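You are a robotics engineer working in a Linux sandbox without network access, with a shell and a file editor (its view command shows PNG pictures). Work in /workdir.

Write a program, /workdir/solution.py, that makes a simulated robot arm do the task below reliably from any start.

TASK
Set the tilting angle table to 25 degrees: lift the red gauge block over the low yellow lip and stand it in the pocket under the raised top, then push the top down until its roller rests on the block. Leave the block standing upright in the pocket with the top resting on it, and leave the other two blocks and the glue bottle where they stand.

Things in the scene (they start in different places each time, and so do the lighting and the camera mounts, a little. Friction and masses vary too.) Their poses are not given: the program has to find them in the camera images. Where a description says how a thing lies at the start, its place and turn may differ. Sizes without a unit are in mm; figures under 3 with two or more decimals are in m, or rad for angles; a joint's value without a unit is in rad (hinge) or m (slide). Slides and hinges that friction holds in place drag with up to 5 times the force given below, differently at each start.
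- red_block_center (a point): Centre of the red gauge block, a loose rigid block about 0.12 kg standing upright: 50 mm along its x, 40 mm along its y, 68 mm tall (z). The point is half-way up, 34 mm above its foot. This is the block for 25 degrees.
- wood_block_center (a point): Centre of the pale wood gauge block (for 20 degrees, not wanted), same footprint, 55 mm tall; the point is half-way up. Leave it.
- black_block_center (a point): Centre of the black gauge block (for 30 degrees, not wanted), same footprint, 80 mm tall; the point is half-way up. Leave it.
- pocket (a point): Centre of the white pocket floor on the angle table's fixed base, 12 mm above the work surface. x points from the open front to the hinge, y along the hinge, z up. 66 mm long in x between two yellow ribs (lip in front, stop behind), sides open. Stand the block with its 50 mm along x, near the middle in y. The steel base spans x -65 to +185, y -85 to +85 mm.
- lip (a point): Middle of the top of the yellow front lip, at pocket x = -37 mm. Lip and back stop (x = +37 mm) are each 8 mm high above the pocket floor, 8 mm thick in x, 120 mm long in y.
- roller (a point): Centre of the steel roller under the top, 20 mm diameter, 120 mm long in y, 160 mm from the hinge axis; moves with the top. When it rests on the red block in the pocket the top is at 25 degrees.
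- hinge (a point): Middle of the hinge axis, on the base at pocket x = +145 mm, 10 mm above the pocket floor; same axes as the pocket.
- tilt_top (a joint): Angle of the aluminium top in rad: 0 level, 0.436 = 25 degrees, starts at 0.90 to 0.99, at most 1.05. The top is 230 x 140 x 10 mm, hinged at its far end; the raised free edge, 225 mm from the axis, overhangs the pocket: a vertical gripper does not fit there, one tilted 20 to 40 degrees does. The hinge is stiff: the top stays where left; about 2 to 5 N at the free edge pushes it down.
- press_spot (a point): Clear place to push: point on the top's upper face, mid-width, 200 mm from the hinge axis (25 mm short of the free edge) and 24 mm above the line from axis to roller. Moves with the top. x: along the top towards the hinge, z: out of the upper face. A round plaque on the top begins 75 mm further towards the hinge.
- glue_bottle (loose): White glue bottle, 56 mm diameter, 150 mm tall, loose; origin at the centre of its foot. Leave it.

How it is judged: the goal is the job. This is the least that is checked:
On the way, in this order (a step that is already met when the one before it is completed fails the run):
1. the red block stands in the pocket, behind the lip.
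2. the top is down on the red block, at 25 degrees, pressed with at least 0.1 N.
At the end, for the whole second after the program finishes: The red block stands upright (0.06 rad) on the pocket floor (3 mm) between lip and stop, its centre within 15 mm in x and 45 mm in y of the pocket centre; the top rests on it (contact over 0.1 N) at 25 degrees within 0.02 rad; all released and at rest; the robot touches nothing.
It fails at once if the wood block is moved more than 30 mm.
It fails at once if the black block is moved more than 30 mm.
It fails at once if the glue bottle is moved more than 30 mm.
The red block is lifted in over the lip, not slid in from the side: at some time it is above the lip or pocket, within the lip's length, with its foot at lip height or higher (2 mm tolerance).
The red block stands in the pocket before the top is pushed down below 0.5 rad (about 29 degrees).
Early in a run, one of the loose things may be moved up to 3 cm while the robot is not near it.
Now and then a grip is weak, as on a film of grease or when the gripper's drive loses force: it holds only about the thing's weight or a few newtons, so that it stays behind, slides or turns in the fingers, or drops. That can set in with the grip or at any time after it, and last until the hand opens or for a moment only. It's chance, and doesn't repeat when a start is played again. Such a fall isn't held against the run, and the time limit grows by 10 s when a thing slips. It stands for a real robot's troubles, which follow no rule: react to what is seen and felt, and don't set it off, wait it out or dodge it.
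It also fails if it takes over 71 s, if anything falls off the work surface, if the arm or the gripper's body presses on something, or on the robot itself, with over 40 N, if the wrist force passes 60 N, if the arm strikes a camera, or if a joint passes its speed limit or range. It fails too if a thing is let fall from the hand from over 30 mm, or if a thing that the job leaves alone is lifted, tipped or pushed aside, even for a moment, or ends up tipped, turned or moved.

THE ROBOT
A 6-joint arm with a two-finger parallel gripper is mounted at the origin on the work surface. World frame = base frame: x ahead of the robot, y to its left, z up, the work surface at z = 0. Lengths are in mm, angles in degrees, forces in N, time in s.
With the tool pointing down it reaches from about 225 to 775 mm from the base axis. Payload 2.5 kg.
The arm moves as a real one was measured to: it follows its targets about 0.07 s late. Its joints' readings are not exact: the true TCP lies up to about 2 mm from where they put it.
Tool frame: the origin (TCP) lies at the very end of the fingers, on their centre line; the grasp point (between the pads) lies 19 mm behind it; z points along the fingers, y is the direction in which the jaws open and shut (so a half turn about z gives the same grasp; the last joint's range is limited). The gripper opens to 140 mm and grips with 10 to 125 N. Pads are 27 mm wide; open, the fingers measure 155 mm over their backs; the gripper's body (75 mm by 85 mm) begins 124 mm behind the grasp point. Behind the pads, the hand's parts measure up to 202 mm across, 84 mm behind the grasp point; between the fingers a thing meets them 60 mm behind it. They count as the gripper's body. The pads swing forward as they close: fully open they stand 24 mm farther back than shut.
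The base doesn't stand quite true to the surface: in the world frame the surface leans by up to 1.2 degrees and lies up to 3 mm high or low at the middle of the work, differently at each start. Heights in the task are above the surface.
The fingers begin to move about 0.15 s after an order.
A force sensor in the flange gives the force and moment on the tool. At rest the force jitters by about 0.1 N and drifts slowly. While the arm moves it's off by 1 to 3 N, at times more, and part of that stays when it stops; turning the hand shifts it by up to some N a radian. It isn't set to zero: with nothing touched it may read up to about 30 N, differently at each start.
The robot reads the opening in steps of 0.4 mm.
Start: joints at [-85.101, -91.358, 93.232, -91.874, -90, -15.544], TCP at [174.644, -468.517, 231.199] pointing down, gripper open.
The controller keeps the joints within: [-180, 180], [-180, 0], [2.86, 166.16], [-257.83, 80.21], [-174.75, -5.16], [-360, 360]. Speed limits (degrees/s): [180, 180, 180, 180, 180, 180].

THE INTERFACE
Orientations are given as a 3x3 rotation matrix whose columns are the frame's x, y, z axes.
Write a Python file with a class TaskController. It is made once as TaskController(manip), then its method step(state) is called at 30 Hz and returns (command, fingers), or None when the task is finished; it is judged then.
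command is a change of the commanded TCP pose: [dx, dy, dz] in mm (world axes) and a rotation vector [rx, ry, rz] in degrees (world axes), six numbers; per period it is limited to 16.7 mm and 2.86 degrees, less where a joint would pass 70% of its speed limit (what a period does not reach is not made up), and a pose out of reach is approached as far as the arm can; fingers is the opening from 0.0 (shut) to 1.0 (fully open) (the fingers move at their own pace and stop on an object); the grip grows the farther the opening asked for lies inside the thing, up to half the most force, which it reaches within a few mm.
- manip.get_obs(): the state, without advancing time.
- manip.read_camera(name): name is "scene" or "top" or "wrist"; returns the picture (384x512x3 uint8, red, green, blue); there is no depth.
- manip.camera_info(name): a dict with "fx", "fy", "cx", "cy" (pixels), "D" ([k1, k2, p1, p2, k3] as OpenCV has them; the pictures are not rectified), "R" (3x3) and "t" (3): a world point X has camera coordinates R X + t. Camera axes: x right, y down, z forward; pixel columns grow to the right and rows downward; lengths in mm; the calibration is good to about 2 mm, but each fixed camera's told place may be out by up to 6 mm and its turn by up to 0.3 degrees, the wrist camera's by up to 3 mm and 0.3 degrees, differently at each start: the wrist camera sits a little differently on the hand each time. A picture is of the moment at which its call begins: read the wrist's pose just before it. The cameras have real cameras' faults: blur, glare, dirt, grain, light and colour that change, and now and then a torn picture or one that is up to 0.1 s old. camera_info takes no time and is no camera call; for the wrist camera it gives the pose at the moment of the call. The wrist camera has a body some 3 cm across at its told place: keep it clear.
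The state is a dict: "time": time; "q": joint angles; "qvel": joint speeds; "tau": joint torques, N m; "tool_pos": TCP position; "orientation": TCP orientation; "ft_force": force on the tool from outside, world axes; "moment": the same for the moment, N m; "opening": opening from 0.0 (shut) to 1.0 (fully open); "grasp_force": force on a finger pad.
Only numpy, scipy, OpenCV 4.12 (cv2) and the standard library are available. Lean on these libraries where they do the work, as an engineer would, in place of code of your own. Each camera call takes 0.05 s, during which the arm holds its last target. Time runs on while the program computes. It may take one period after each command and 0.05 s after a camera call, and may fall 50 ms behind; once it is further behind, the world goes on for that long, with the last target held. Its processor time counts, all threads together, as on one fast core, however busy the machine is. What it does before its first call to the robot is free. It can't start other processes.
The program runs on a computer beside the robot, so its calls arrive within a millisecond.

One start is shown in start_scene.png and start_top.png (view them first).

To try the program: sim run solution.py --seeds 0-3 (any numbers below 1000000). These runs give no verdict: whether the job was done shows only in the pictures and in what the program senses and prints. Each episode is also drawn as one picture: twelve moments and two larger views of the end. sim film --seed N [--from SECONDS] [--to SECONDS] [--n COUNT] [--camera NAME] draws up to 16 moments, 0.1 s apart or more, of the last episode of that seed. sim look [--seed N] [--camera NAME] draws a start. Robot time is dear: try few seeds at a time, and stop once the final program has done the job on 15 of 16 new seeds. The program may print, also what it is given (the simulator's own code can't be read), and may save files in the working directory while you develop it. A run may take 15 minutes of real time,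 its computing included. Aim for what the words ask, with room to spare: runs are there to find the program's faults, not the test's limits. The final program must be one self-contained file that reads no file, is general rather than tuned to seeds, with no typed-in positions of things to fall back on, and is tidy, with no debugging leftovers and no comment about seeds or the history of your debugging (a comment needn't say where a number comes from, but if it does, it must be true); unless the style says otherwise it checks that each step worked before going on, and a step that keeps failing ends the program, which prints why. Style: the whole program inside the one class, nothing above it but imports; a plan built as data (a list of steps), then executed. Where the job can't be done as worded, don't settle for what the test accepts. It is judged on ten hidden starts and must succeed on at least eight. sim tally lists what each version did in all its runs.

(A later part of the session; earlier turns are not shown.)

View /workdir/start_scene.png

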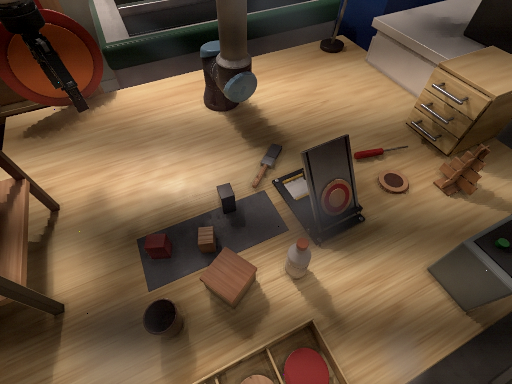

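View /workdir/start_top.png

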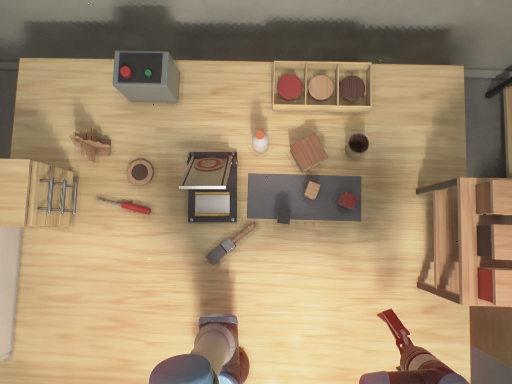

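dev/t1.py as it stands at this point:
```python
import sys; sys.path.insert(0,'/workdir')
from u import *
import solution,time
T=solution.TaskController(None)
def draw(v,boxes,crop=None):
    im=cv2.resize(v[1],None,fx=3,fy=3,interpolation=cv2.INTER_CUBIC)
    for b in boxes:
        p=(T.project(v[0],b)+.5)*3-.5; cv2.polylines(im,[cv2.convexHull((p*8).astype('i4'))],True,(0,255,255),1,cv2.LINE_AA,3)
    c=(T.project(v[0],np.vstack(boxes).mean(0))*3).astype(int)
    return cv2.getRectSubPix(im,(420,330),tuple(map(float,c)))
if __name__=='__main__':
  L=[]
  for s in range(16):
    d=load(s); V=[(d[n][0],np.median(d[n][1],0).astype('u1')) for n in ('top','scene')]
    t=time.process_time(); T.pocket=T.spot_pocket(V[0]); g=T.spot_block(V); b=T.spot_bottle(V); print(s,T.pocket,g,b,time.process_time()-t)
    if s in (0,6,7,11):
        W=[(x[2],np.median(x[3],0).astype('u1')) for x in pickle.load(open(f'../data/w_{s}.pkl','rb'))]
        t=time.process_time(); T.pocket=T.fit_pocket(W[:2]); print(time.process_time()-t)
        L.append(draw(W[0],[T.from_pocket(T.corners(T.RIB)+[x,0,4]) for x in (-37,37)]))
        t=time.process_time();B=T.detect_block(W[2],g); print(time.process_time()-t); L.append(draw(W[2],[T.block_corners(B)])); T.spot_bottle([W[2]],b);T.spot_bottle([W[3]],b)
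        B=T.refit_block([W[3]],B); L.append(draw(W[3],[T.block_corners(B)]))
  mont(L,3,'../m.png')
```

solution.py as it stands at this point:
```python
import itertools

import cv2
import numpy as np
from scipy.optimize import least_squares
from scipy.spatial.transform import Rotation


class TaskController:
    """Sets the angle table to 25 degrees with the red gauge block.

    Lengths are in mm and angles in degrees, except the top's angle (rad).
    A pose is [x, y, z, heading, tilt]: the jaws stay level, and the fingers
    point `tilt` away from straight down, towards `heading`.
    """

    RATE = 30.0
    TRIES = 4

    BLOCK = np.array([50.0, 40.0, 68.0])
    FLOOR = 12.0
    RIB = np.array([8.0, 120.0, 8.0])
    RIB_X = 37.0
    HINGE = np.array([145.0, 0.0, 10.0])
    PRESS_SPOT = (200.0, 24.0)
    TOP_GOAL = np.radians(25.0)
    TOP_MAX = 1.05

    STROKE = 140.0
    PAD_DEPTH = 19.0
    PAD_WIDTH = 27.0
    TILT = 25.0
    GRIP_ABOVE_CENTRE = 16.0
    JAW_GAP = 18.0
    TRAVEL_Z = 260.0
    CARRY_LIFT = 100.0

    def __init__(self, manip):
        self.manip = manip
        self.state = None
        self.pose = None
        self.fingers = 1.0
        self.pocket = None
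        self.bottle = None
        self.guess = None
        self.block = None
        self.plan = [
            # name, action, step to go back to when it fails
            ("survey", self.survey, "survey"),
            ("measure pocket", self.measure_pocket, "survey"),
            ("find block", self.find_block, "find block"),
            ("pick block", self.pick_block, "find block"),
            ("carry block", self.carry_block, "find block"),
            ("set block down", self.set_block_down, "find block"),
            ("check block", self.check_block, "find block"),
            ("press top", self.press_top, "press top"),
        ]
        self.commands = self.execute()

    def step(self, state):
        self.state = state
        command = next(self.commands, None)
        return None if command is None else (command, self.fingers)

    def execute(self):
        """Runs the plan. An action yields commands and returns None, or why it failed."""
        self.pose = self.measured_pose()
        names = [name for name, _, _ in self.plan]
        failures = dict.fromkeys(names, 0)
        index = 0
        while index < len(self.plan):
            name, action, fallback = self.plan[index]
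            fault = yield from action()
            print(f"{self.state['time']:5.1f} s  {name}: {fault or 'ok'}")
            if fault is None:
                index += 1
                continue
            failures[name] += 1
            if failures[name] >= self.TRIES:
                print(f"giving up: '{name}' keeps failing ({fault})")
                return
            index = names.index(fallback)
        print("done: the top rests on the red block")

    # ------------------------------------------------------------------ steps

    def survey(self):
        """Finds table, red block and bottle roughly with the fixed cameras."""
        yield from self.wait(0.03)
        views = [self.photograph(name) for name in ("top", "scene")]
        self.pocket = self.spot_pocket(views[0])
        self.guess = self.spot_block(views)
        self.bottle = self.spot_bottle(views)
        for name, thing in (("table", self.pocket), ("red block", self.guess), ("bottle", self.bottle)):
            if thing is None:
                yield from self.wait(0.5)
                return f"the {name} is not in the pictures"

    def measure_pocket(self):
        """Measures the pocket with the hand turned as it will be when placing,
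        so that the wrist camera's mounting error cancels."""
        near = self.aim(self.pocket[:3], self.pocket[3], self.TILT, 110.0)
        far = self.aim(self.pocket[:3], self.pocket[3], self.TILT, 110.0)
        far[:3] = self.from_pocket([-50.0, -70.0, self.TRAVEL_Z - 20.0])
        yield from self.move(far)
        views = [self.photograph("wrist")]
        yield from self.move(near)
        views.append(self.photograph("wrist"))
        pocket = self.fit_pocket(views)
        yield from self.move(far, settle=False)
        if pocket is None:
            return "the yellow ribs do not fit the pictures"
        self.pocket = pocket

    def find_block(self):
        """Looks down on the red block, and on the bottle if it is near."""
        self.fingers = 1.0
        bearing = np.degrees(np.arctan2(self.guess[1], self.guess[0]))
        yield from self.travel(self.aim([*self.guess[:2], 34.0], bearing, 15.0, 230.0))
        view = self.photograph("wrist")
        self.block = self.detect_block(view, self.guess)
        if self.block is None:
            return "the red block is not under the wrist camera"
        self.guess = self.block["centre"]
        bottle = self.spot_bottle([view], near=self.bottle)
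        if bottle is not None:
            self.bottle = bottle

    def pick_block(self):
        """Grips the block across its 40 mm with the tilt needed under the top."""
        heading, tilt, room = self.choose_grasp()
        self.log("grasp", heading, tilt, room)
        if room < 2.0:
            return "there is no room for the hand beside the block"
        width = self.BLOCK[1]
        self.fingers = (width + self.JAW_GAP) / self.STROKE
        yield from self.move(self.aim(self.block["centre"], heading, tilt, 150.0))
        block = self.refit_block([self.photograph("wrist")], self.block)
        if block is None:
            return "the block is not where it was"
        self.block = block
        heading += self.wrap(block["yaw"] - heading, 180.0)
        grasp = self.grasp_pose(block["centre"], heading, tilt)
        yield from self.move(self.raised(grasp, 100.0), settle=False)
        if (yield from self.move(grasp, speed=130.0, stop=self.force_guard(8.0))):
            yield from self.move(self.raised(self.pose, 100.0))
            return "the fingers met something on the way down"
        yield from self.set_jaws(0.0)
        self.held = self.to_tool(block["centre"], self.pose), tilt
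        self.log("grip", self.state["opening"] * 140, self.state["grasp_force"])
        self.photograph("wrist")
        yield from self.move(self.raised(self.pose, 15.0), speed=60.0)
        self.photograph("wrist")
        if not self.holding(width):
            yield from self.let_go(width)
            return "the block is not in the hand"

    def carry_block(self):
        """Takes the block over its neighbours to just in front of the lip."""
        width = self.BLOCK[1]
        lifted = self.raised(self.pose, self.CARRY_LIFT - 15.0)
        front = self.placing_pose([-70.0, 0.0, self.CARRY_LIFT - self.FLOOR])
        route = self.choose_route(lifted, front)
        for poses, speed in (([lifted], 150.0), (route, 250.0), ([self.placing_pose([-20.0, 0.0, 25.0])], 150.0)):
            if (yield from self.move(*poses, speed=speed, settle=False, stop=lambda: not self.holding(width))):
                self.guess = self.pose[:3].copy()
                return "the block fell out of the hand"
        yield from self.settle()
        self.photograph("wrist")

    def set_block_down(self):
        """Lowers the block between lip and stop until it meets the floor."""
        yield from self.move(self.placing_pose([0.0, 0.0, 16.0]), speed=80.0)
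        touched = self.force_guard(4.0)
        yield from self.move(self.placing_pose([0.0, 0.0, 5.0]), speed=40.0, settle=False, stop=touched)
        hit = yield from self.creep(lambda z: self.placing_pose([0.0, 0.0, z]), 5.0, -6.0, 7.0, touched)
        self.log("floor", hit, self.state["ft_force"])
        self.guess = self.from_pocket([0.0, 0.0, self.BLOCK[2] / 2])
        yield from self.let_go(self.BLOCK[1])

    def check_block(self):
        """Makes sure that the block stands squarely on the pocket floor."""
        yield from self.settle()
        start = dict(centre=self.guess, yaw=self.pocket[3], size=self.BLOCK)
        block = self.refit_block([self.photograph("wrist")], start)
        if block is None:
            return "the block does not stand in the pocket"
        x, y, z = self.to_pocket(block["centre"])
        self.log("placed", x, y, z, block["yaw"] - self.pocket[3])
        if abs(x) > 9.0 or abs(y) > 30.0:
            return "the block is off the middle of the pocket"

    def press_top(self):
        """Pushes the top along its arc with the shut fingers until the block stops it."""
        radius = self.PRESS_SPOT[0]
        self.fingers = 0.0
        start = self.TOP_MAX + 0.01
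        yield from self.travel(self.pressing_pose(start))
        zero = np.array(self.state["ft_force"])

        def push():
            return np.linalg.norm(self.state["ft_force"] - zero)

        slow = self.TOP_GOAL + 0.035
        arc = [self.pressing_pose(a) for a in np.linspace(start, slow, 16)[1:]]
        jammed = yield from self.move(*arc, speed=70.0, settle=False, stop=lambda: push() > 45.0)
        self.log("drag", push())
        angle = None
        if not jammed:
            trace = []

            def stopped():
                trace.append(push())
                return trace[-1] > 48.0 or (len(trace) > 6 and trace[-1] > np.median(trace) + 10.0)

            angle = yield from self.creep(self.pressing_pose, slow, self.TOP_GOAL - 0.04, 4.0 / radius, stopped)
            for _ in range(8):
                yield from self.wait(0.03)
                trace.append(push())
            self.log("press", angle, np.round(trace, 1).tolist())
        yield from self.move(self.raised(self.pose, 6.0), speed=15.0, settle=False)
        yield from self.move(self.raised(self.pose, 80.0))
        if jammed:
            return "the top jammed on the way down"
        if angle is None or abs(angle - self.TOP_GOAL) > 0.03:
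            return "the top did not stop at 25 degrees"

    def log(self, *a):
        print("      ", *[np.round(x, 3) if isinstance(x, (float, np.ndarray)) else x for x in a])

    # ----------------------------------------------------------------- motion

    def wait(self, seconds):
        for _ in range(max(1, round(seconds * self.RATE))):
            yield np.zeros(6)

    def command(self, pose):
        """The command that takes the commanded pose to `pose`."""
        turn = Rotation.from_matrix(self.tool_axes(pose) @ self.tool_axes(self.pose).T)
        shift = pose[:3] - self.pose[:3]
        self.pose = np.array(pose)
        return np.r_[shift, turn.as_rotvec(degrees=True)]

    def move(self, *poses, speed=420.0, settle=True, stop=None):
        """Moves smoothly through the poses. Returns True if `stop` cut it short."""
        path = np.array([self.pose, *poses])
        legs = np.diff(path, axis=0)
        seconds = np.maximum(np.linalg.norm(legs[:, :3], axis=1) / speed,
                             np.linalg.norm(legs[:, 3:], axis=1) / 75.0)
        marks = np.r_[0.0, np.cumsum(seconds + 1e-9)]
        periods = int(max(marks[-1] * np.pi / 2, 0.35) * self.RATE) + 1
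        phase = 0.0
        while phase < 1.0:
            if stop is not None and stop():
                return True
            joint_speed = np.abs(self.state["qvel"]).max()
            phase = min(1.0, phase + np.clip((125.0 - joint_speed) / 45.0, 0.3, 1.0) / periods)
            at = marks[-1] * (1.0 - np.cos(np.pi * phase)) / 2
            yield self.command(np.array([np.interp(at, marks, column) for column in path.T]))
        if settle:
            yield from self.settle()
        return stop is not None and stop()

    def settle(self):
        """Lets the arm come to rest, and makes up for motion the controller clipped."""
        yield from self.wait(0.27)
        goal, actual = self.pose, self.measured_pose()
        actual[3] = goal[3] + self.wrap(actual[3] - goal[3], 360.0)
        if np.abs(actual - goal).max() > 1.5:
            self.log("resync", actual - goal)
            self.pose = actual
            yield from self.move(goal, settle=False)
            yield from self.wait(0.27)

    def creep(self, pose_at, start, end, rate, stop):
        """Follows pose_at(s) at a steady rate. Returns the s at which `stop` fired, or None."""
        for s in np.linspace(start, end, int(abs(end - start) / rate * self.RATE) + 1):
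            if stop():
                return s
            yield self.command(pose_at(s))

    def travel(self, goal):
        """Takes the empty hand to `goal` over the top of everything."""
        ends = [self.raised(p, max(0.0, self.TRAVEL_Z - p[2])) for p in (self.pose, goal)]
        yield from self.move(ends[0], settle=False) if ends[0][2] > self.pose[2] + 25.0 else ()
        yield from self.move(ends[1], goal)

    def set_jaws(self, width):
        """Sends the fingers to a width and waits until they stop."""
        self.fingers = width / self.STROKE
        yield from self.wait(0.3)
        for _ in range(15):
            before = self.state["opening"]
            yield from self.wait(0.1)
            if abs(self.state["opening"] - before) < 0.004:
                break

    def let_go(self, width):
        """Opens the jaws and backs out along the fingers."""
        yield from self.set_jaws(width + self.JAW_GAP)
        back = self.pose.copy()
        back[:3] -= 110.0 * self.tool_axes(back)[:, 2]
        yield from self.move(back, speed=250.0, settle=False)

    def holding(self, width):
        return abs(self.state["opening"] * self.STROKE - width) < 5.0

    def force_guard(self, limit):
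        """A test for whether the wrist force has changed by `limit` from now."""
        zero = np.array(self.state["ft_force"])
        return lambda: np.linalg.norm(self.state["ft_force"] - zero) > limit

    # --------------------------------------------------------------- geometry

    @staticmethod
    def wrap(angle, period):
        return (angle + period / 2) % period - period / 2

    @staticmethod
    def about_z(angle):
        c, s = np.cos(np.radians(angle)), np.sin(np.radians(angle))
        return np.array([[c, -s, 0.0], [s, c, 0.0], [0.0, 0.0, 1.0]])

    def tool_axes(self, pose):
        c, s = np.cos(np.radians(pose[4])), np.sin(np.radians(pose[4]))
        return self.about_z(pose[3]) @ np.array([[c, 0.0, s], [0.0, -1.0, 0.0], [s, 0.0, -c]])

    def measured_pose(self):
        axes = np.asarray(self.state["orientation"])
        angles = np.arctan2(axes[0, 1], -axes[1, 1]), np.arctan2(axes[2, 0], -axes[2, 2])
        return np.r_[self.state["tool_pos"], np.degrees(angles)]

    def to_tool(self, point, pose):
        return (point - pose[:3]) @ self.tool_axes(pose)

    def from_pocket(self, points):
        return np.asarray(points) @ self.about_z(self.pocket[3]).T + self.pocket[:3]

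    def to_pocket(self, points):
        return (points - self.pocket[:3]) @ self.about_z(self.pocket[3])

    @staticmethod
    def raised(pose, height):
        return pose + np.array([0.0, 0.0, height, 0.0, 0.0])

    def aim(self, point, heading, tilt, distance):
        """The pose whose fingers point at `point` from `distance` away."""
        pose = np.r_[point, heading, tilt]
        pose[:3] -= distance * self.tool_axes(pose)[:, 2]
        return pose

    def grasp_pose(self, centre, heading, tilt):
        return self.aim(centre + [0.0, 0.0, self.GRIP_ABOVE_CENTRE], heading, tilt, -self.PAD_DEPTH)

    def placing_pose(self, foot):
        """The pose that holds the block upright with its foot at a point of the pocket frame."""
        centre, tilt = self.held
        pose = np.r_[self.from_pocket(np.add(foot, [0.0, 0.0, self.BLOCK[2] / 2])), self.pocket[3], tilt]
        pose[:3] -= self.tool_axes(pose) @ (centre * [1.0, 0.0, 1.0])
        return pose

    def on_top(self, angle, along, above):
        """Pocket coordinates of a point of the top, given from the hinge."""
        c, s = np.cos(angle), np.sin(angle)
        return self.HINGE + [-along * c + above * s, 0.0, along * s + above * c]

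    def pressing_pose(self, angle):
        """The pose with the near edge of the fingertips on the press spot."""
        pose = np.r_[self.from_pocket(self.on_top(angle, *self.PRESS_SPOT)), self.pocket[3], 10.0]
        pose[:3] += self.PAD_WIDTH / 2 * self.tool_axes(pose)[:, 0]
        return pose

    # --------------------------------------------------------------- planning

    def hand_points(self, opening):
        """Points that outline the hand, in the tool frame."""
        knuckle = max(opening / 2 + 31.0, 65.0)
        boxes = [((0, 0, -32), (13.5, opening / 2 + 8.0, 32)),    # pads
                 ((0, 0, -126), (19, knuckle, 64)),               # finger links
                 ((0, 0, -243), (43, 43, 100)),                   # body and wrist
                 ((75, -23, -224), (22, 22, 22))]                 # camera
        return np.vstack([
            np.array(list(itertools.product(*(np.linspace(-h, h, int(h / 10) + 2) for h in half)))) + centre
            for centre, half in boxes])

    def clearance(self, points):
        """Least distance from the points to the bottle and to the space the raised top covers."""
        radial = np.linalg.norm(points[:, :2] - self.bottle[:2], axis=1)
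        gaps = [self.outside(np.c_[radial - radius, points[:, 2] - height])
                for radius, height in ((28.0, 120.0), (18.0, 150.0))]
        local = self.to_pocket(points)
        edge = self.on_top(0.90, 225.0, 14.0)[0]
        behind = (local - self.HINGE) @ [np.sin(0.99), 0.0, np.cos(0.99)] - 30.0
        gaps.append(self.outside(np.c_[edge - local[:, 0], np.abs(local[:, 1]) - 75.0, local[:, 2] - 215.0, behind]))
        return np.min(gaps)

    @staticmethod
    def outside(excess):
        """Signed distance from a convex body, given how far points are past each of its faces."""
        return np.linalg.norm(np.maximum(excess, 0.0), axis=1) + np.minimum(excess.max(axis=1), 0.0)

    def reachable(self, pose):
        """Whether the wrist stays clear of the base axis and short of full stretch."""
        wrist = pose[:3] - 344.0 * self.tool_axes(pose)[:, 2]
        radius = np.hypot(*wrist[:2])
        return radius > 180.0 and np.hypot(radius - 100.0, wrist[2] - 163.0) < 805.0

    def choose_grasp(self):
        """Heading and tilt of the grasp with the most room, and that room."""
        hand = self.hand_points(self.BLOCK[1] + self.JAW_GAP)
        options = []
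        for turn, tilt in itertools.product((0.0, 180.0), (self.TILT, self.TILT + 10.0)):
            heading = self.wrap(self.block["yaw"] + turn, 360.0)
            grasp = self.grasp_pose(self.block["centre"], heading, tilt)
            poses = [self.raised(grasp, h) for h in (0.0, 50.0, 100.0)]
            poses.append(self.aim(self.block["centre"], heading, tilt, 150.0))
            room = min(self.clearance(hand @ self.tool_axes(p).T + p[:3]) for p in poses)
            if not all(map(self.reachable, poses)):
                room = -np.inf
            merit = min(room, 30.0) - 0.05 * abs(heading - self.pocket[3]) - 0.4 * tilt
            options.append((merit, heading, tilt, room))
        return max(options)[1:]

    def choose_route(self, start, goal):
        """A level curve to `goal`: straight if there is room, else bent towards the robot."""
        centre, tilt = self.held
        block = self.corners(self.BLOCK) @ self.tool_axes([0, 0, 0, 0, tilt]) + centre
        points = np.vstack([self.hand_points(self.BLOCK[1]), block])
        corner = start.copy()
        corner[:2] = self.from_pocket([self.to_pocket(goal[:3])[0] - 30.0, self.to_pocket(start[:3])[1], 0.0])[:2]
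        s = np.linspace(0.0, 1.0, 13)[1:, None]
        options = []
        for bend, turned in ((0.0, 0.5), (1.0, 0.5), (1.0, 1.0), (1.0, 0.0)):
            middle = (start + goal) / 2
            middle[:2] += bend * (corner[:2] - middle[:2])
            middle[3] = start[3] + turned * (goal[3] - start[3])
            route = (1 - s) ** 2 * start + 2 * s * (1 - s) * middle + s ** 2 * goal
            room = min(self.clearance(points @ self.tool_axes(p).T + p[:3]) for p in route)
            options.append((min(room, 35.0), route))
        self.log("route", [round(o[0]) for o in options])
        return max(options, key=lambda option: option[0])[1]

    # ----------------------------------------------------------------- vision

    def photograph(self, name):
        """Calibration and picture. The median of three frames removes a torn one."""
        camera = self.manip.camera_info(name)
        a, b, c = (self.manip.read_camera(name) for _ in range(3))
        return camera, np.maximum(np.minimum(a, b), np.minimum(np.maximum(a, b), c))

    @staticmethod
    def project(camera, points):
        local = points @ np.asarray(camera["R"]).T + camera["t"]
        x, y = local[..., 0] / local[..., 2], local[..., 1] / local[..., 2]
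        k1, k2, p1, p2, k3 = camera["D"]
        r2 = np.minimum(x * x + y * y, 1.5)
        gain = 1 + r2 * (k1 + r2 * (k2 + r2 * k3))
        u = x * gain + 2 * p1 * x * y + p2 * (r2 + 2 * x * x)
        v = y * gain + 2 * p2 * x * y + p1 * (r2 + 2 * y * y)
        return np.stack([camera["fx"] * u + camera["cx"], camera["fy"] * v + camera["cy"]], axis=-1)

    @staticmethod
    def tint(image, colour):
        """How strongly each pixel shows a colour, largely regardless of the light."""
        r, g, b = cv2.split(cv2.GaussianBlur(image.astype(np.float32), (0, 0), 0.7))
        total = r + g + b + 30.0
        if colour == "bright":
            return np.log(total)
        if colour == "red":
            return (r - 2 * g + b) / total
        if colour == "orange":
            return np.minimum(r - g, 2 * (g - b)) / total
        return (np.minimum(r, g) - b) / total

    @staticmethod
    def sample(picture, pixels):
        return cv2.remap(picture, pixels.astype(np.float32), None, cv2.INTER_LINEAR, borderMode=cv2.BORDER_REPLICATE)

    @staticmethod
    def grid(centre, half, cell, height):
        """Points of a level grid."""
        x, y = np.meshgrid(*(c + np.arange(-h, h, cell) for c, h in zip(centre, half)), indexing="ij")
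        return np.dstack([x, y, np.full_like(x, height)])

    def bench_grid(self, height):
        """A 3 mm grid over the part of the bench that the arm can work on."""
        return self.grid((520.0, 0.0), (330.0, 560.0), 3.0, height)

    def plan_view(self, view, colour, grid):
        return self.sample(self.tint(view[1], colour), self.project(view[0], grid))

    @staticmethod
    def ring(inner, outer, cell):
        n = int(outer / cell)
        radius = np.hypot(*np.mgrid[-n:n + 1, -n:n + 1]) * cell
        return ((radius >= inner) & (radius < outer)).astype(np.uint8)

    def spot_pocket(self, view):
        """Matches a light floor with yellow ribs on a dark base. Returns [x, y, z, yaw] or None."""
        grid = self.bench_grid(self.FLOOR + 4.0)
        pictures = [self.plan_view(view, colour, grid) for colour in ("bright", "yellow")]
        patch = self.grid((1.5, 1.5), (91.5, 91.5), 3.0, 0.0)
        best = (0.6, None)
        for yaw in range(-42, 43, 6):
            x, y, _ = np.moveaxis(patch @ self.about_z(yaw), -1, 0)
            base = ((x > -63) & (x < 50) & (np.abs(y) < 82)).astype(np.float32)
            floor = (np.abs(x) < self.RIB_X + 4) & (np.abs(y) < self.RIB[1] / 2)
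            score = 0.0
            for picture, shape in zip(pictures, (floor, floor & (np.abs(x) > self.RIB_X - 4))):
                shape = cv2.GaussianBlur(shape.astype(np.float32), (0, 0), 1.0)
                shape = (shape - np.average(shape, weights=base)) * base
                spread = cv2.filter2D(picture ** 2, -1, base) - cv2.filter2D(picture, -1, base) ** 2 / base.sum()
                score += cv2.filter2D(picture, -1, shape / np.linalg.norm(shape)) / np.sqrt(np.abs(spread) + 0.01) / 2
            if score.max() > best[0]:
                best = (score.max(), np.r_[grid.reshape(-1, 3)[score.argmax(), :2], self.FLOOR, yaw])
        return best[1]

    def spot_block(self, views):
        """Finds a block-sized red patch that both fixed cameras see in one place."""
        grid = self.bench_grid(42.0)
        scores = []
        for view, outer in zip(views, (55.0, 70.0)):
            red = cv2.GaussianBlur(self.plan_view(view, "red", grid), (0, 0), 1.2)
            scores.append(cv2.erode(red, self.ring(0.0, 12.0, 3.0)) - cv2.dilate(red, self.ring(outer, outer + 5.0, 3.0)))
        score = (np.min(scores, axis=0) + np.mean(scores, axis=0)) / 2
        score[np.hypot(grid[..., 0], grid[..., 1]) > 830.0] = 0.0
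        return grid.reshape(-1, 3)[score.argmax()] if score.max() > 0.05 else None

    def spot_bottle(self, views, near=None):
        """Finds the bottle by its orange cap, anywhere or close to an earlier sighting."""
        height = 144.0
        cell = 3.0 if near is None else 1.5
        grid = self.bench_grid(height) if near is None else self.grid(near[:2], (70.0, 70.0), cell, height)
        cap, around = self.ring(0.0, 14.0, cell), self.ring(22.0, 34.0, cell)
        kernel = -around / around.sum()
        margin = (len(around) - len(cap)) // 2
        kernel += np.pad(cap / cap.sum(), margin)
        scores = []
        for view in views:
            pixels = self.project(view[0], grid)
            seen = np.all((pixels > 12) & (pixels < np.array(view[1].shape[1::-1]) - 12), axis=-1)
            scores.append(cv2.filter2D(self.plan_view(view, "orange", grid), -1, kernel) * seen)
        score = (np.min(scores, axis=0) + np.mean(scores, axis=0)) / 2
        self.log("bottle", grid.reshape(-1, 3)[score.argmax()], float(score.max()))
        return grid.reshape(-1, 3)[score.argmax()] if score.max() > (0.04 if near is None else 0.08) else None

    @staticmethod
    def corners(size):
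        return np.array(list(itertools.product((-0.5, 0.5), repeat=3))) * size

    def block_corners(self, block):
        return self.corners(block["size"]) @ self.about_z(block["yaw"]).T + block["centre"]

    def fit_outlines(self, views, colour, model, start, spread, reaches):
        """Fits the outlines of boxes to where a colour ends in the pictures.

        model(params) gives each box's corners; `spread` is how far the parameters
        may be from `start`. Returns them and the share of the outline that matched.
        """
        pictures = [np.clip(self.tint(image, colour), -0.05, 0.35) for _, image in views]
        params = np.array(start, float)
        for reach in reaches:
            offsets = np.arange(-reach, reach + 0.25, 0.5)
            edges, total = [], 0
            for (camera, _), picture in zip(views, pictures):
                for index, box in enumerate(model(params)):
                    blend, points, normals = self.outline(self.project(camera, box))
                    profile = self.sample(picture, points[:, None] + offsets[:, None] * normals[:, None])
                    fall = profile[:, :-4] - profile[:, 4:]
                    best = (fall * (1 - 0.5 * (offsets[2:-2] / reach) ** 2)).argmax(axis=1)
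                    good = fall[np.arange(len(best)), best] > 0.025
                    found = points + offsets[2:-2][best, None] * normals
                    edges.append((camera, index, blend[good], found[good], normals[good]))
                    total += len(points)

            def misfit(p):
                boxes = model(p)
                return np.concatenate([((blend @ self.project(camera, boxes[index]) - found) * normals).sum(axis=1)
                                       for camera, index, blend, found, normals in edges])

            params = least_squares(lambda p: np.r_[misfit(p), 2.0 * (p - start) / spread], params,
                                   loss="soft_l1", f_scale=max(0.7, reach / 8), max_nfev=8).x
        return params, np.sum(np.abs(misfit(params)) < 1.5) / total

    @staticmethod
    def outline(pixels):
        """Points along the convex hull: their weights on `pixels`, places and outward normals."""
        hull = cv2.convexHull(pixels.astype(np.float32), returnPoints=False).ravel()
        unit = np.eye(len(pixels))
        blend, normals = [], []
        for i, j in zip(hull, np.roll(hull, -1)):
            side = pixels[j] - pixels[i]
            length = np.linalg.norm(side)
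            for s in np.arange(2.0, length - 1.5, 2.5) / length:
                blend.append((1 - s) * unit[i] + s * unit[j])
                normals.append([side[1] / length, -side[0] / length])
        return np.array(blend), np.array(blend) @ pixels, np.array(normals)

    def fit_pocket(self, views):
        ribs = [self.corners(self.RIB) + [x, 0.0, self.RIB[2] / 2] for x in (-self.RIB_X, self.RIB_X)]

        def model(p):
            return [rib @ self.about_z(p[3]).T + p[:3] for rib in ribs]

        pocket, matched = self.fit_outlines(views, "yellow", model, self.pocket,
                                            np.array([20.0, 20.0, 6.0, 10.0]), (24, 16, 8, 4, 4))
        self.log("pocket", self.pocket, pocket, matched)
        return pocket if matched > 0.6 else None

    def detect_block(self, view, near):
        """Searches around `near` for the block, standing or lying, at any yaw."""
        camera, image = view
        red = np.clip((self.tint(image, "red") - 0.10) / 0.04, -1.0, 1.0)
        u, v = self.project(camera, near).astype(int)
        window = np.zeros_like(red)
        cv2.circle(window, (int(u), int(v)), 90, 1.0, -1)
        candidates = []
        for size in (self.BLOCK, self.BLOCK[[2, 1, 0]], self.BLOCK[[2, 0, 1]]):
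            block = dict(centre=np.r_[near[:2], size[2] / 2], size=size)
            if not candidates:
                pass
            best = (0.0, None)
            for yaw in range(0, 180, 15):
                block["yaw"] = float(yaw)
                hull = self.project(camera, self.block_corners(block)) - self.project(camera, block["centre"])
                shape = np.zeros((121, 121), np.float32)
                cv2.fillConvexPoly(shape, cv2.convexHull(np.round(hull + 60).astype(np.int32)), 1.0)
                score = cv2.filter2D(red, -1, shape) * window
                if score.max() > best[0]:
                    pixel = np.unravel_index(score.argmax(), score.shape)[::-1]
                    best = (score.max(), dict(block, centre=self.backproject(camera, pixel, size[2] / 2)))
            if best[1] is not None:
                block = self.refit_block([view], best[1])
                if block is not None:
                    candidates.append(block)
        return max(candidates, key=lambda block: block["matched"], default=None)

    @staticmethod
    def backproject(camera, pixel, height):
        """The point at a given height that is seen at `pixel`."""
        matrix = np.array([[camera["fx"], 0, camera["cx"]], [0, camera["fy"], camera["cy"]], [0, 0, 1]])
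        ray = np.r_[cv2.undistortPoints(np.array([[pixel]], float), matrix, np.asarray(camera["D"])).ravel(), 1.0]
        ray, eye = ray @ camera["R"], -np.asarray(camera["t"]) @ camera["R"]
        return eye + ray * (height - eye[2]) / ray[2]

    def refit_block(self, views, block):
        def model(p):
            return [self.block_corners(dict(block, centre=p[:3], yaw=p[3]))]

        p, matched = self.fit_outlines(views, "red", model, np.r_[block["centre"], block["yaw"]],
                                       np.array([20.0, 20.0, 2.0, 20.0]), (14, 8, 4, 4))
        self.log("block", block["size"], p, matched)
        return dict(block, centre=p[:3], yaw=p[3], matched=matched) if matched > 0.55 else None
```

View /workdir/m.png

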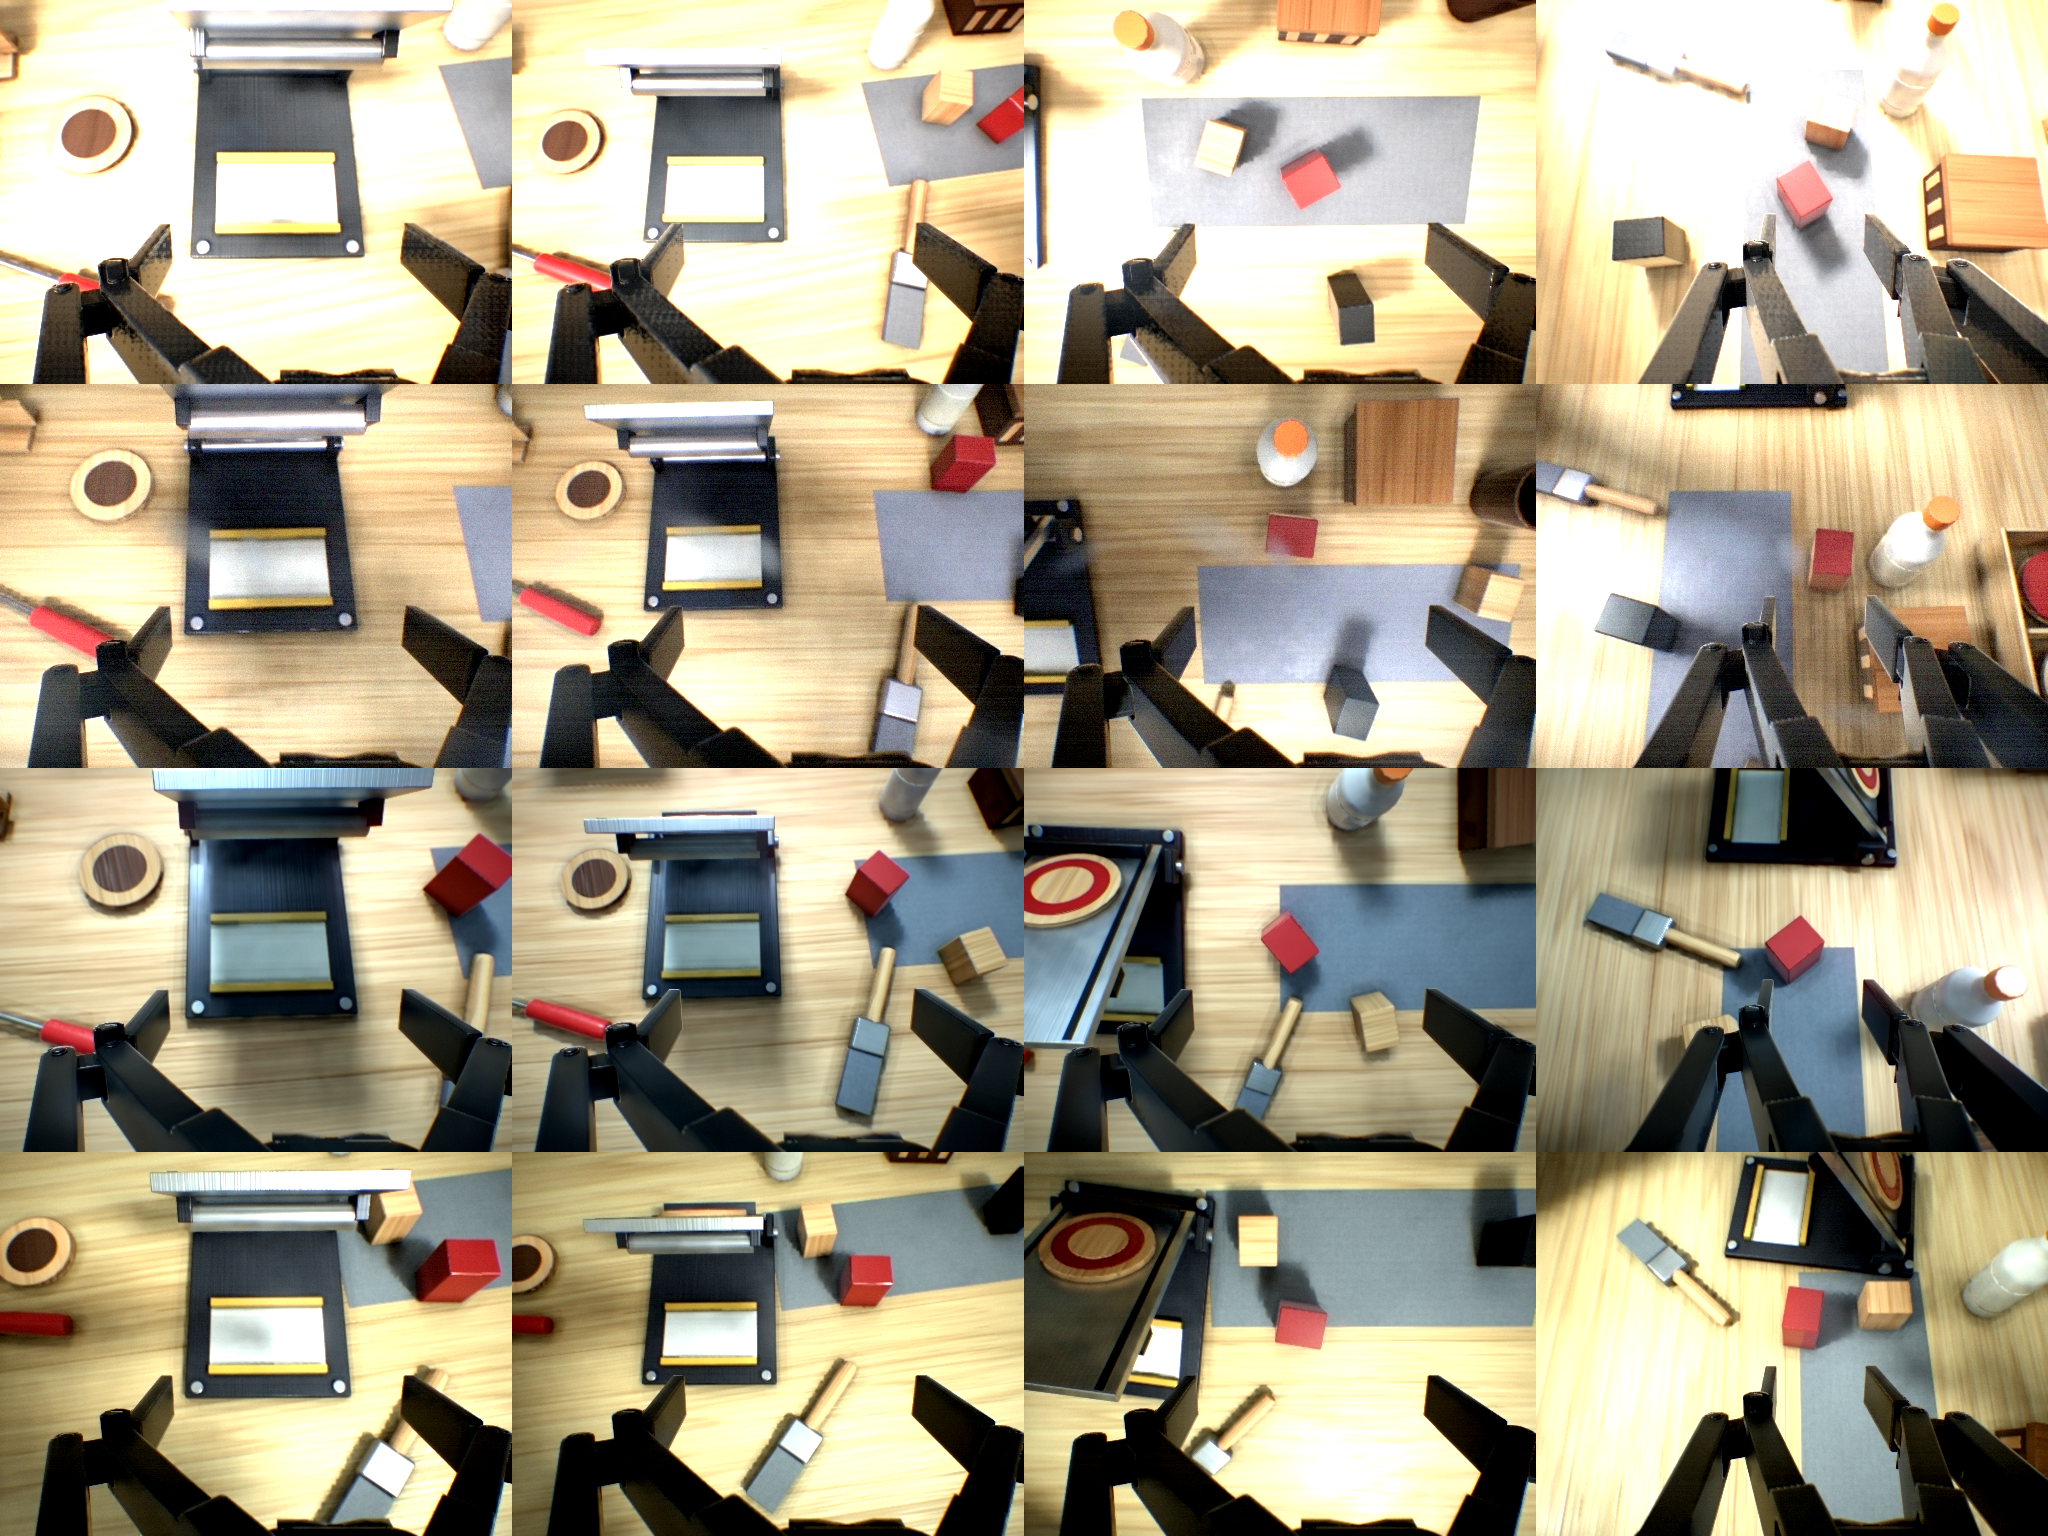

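```bash
cd /workdir; python3 - <<'E'
s=open('solution.py').read()
s=s.replace("""        kernel = -around / around.sum()
        margin = (len(around) - len(cap)) // 2
        kernel += np.pad(cap / cap.sum(), margin)
""","""        kernel = np.pad(cap / cap.sum(), (len(around) - len(cap)) // 2) - around / around.sum()
""")
s=s.replace("""            params = least_squares(lambda p: np.r_[misfit(p), 2.0 * (p - start) / spread], params,
                                   loss="soft_l1", f_scale=max(0.7, reach / 8), max_nfev=8).x
""","""            def cost(p):
                error = misfit(p)
                return np.r_[error / (1 + (5 * error / reach) ** 2) ** 0.25, 2.0 * (p - start) / spread]

            params = least_squares(cost, params, max_nfev=10).x
""")
open('solution.py','w').write(s)
E
cd dev; sed -i 's/B=T.refit_block(\[W\[3\]\],B);/B=T.refit_block([W[3]],B) or B;/' t1.py; python3 t1.py
```

View /workdir/m.png

```text
       bottle [ 703. -101.  144.] 0.083
0 [529. 175.  12.  -6.] [ 574. -227.   42.] [ 703. -101.  144.] 0.423303788
       pocket [529. 175.  12.  -6.] [518.25 174.91  26.6   -7.8 ] 0.7
0.05575970299999988
       block [50. 40. 68.] [ 566.85 -242.32   33.65  120.36] 1.0
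       block [68. 40. 50.] [ 558.1  -238.58   24.23  120.  ] 0.467
       block [68. 50. 40.] [ 560.12 -237.96   19.11  119.77] 0.662
0.27128148800000007
       bottle [ 699.  -100.5  144. ] 0.077
       bottle [ 696. -108.  144.] 0.153
       block [50. 40. 68.] [ 570.05 -245.19   32.57  119.63] 0.917
       bottle [ 697. -107.  144.] 0.092
1 [604. 130.  12.  18.] [ 634. -302.   42.] [ 697. -107.  144.] 0.40627743699999996
       bottle [ 739. -158.  144.] 0.112
2 [577. 211.  12.  -6.] [580. -44.  42.] [ 739. -158.  144.] 0.417252253
       bottle [ 721. -110.  144.] 0.113
3 [568. 148.  12.   6.] [ 619. -323.   42.] [ 721. -110.  144.] 0.40562160599999997
       bottle [ 706. -131.  144.] 0.123
4 [610.  43.  12.  -6.] [ 571. -188.   42.] [ 706. -131.  144.] 0.3949801129999999
       bottle [ 712. -125.  144.] 0.106
5 [562. 115.  12.   0.] [496. -77.  42.] [ 712. -125.  144.] 0.39632582800000016
       bottle [ 784. -155.  144.] 0.104
6 [553. 166.  12.   0.] [ 673. -167.   42.] [ 784. -155.  144.] 0.41651625000000037
       pocket [553. 166.  12.   0.] [549.61 168.46  26.09   1.42] 0.908
0.04760580499999989
       block [50. 40. 68.] [ 700.21 -160.11   32.85   83.23] 0.742
       block [68. 40. 50.] [ 698.32 -152.88   24.3    83.81] 0.68
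       block [68. 50. 40.] [ 699.37 -155.23   19.39   72.78] 0.288
0.2726817049999992
       bottle [ 784.5 -154.5  144. ] 0.137
       bottle [ 783.  -160.5  144. ] 0.105
       block [50. 40. 68.] [ 702.38 -161.85   31.72   80.66] 0.74
       bottle [ 745. -131.  144.] 0.091
7 [538. 151.  12.   0.] [598. -62.  42.] [ 745. -131.  144.] 0.42640952399999943
       pocket [538. 151.  12.   0.] [535.84 155.33  22.45  -2.51] 0.997
0.03939271499999997
       block [50. 40. 68.] [595.76 -57.7   33.6   38.7 ] 0.894
       block [68. 40. 50.] [589.1  -61.59  25.6   38.83] 0.693
       block [68. 50. 40.] [596.66 -55.66  18.87  40.12] 0.288
0.26878917899999966
       bottle [ 735. -129.  144.] 0.061
       bottle [ 741. -132.  144.] 0.07
       block [50. 40. 68.] [583.38 -67.59  32.22  40.13] 0.931
       bottle [739. -68. 144.] 0.101
8 [592. 121.  12.  12.] [ 466. -152.   42.] [739. -68. 144.] 0.4109566029999998
       bottle [ 751. -101.  144.] 0.113
9 [607.  22.  12.  12.] [ 553. -221.   42.] [ 751. -101.  144.] 0.427440732
       bottle [ 748. -140.  144.] 0.115
10 [556.  22.  12.  -6.] [ 502. -371.   42.] [ 748. -140.  144.] 0.4100982320000002
       bottle [733. -89. 144.] 0.101
11 [469.  46.  12.  -6.] [ 505. -152.   42.] [733. -89. 144.] 0.4073066590000005
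       pocket [469.  46.  12.  -6.] [469.34  49.33  18.43  -7.44] 0.817
0.05476243400000058
       block [50. 40. 68.] [ 507.83 -156.03   32.74   80.83] 0.597
       block [68. 40. 50.] [ 505.5  -149.06   24.39   79.51] 0.461
       block [68. 50. 40.] [ 504.13 -152.37   19.38   66.29] 0.288
0.27055040900000016
       bottle [ 663. -159.  144.] 0.0
       bottle [ 694.5 -157.5  144. ] 0.022
       block [50. 40. 68.] [ 503.08 -134.36   31.11   81.52] 0.944
       bottle [ 742. -107.  144.] 0.115
12 [556.  97.  12.  -6.] [ 472. -101.   42.] [ 742. -107.  144.] 0.3904260309999996
       bottle [ 748. -143.  144.] 0.1
13 [640.  76.  12.   0.] [ 565. -356.   42.] [ 748. -143.  144.] 0.4230147199999994
       bottle [ 769. -110.  144.] 0.117
14 [550. 199.  12.  12.] [493. -38.  42.] [ 769. -110.  144.] 0.42962337500000025
       bottle [ 772. -107.  144.] 0.098
15 [619. 139.  12.  -6.] [ 481. -230.   42.] [ 772. -107.  144.] 0.39938030300000094
```

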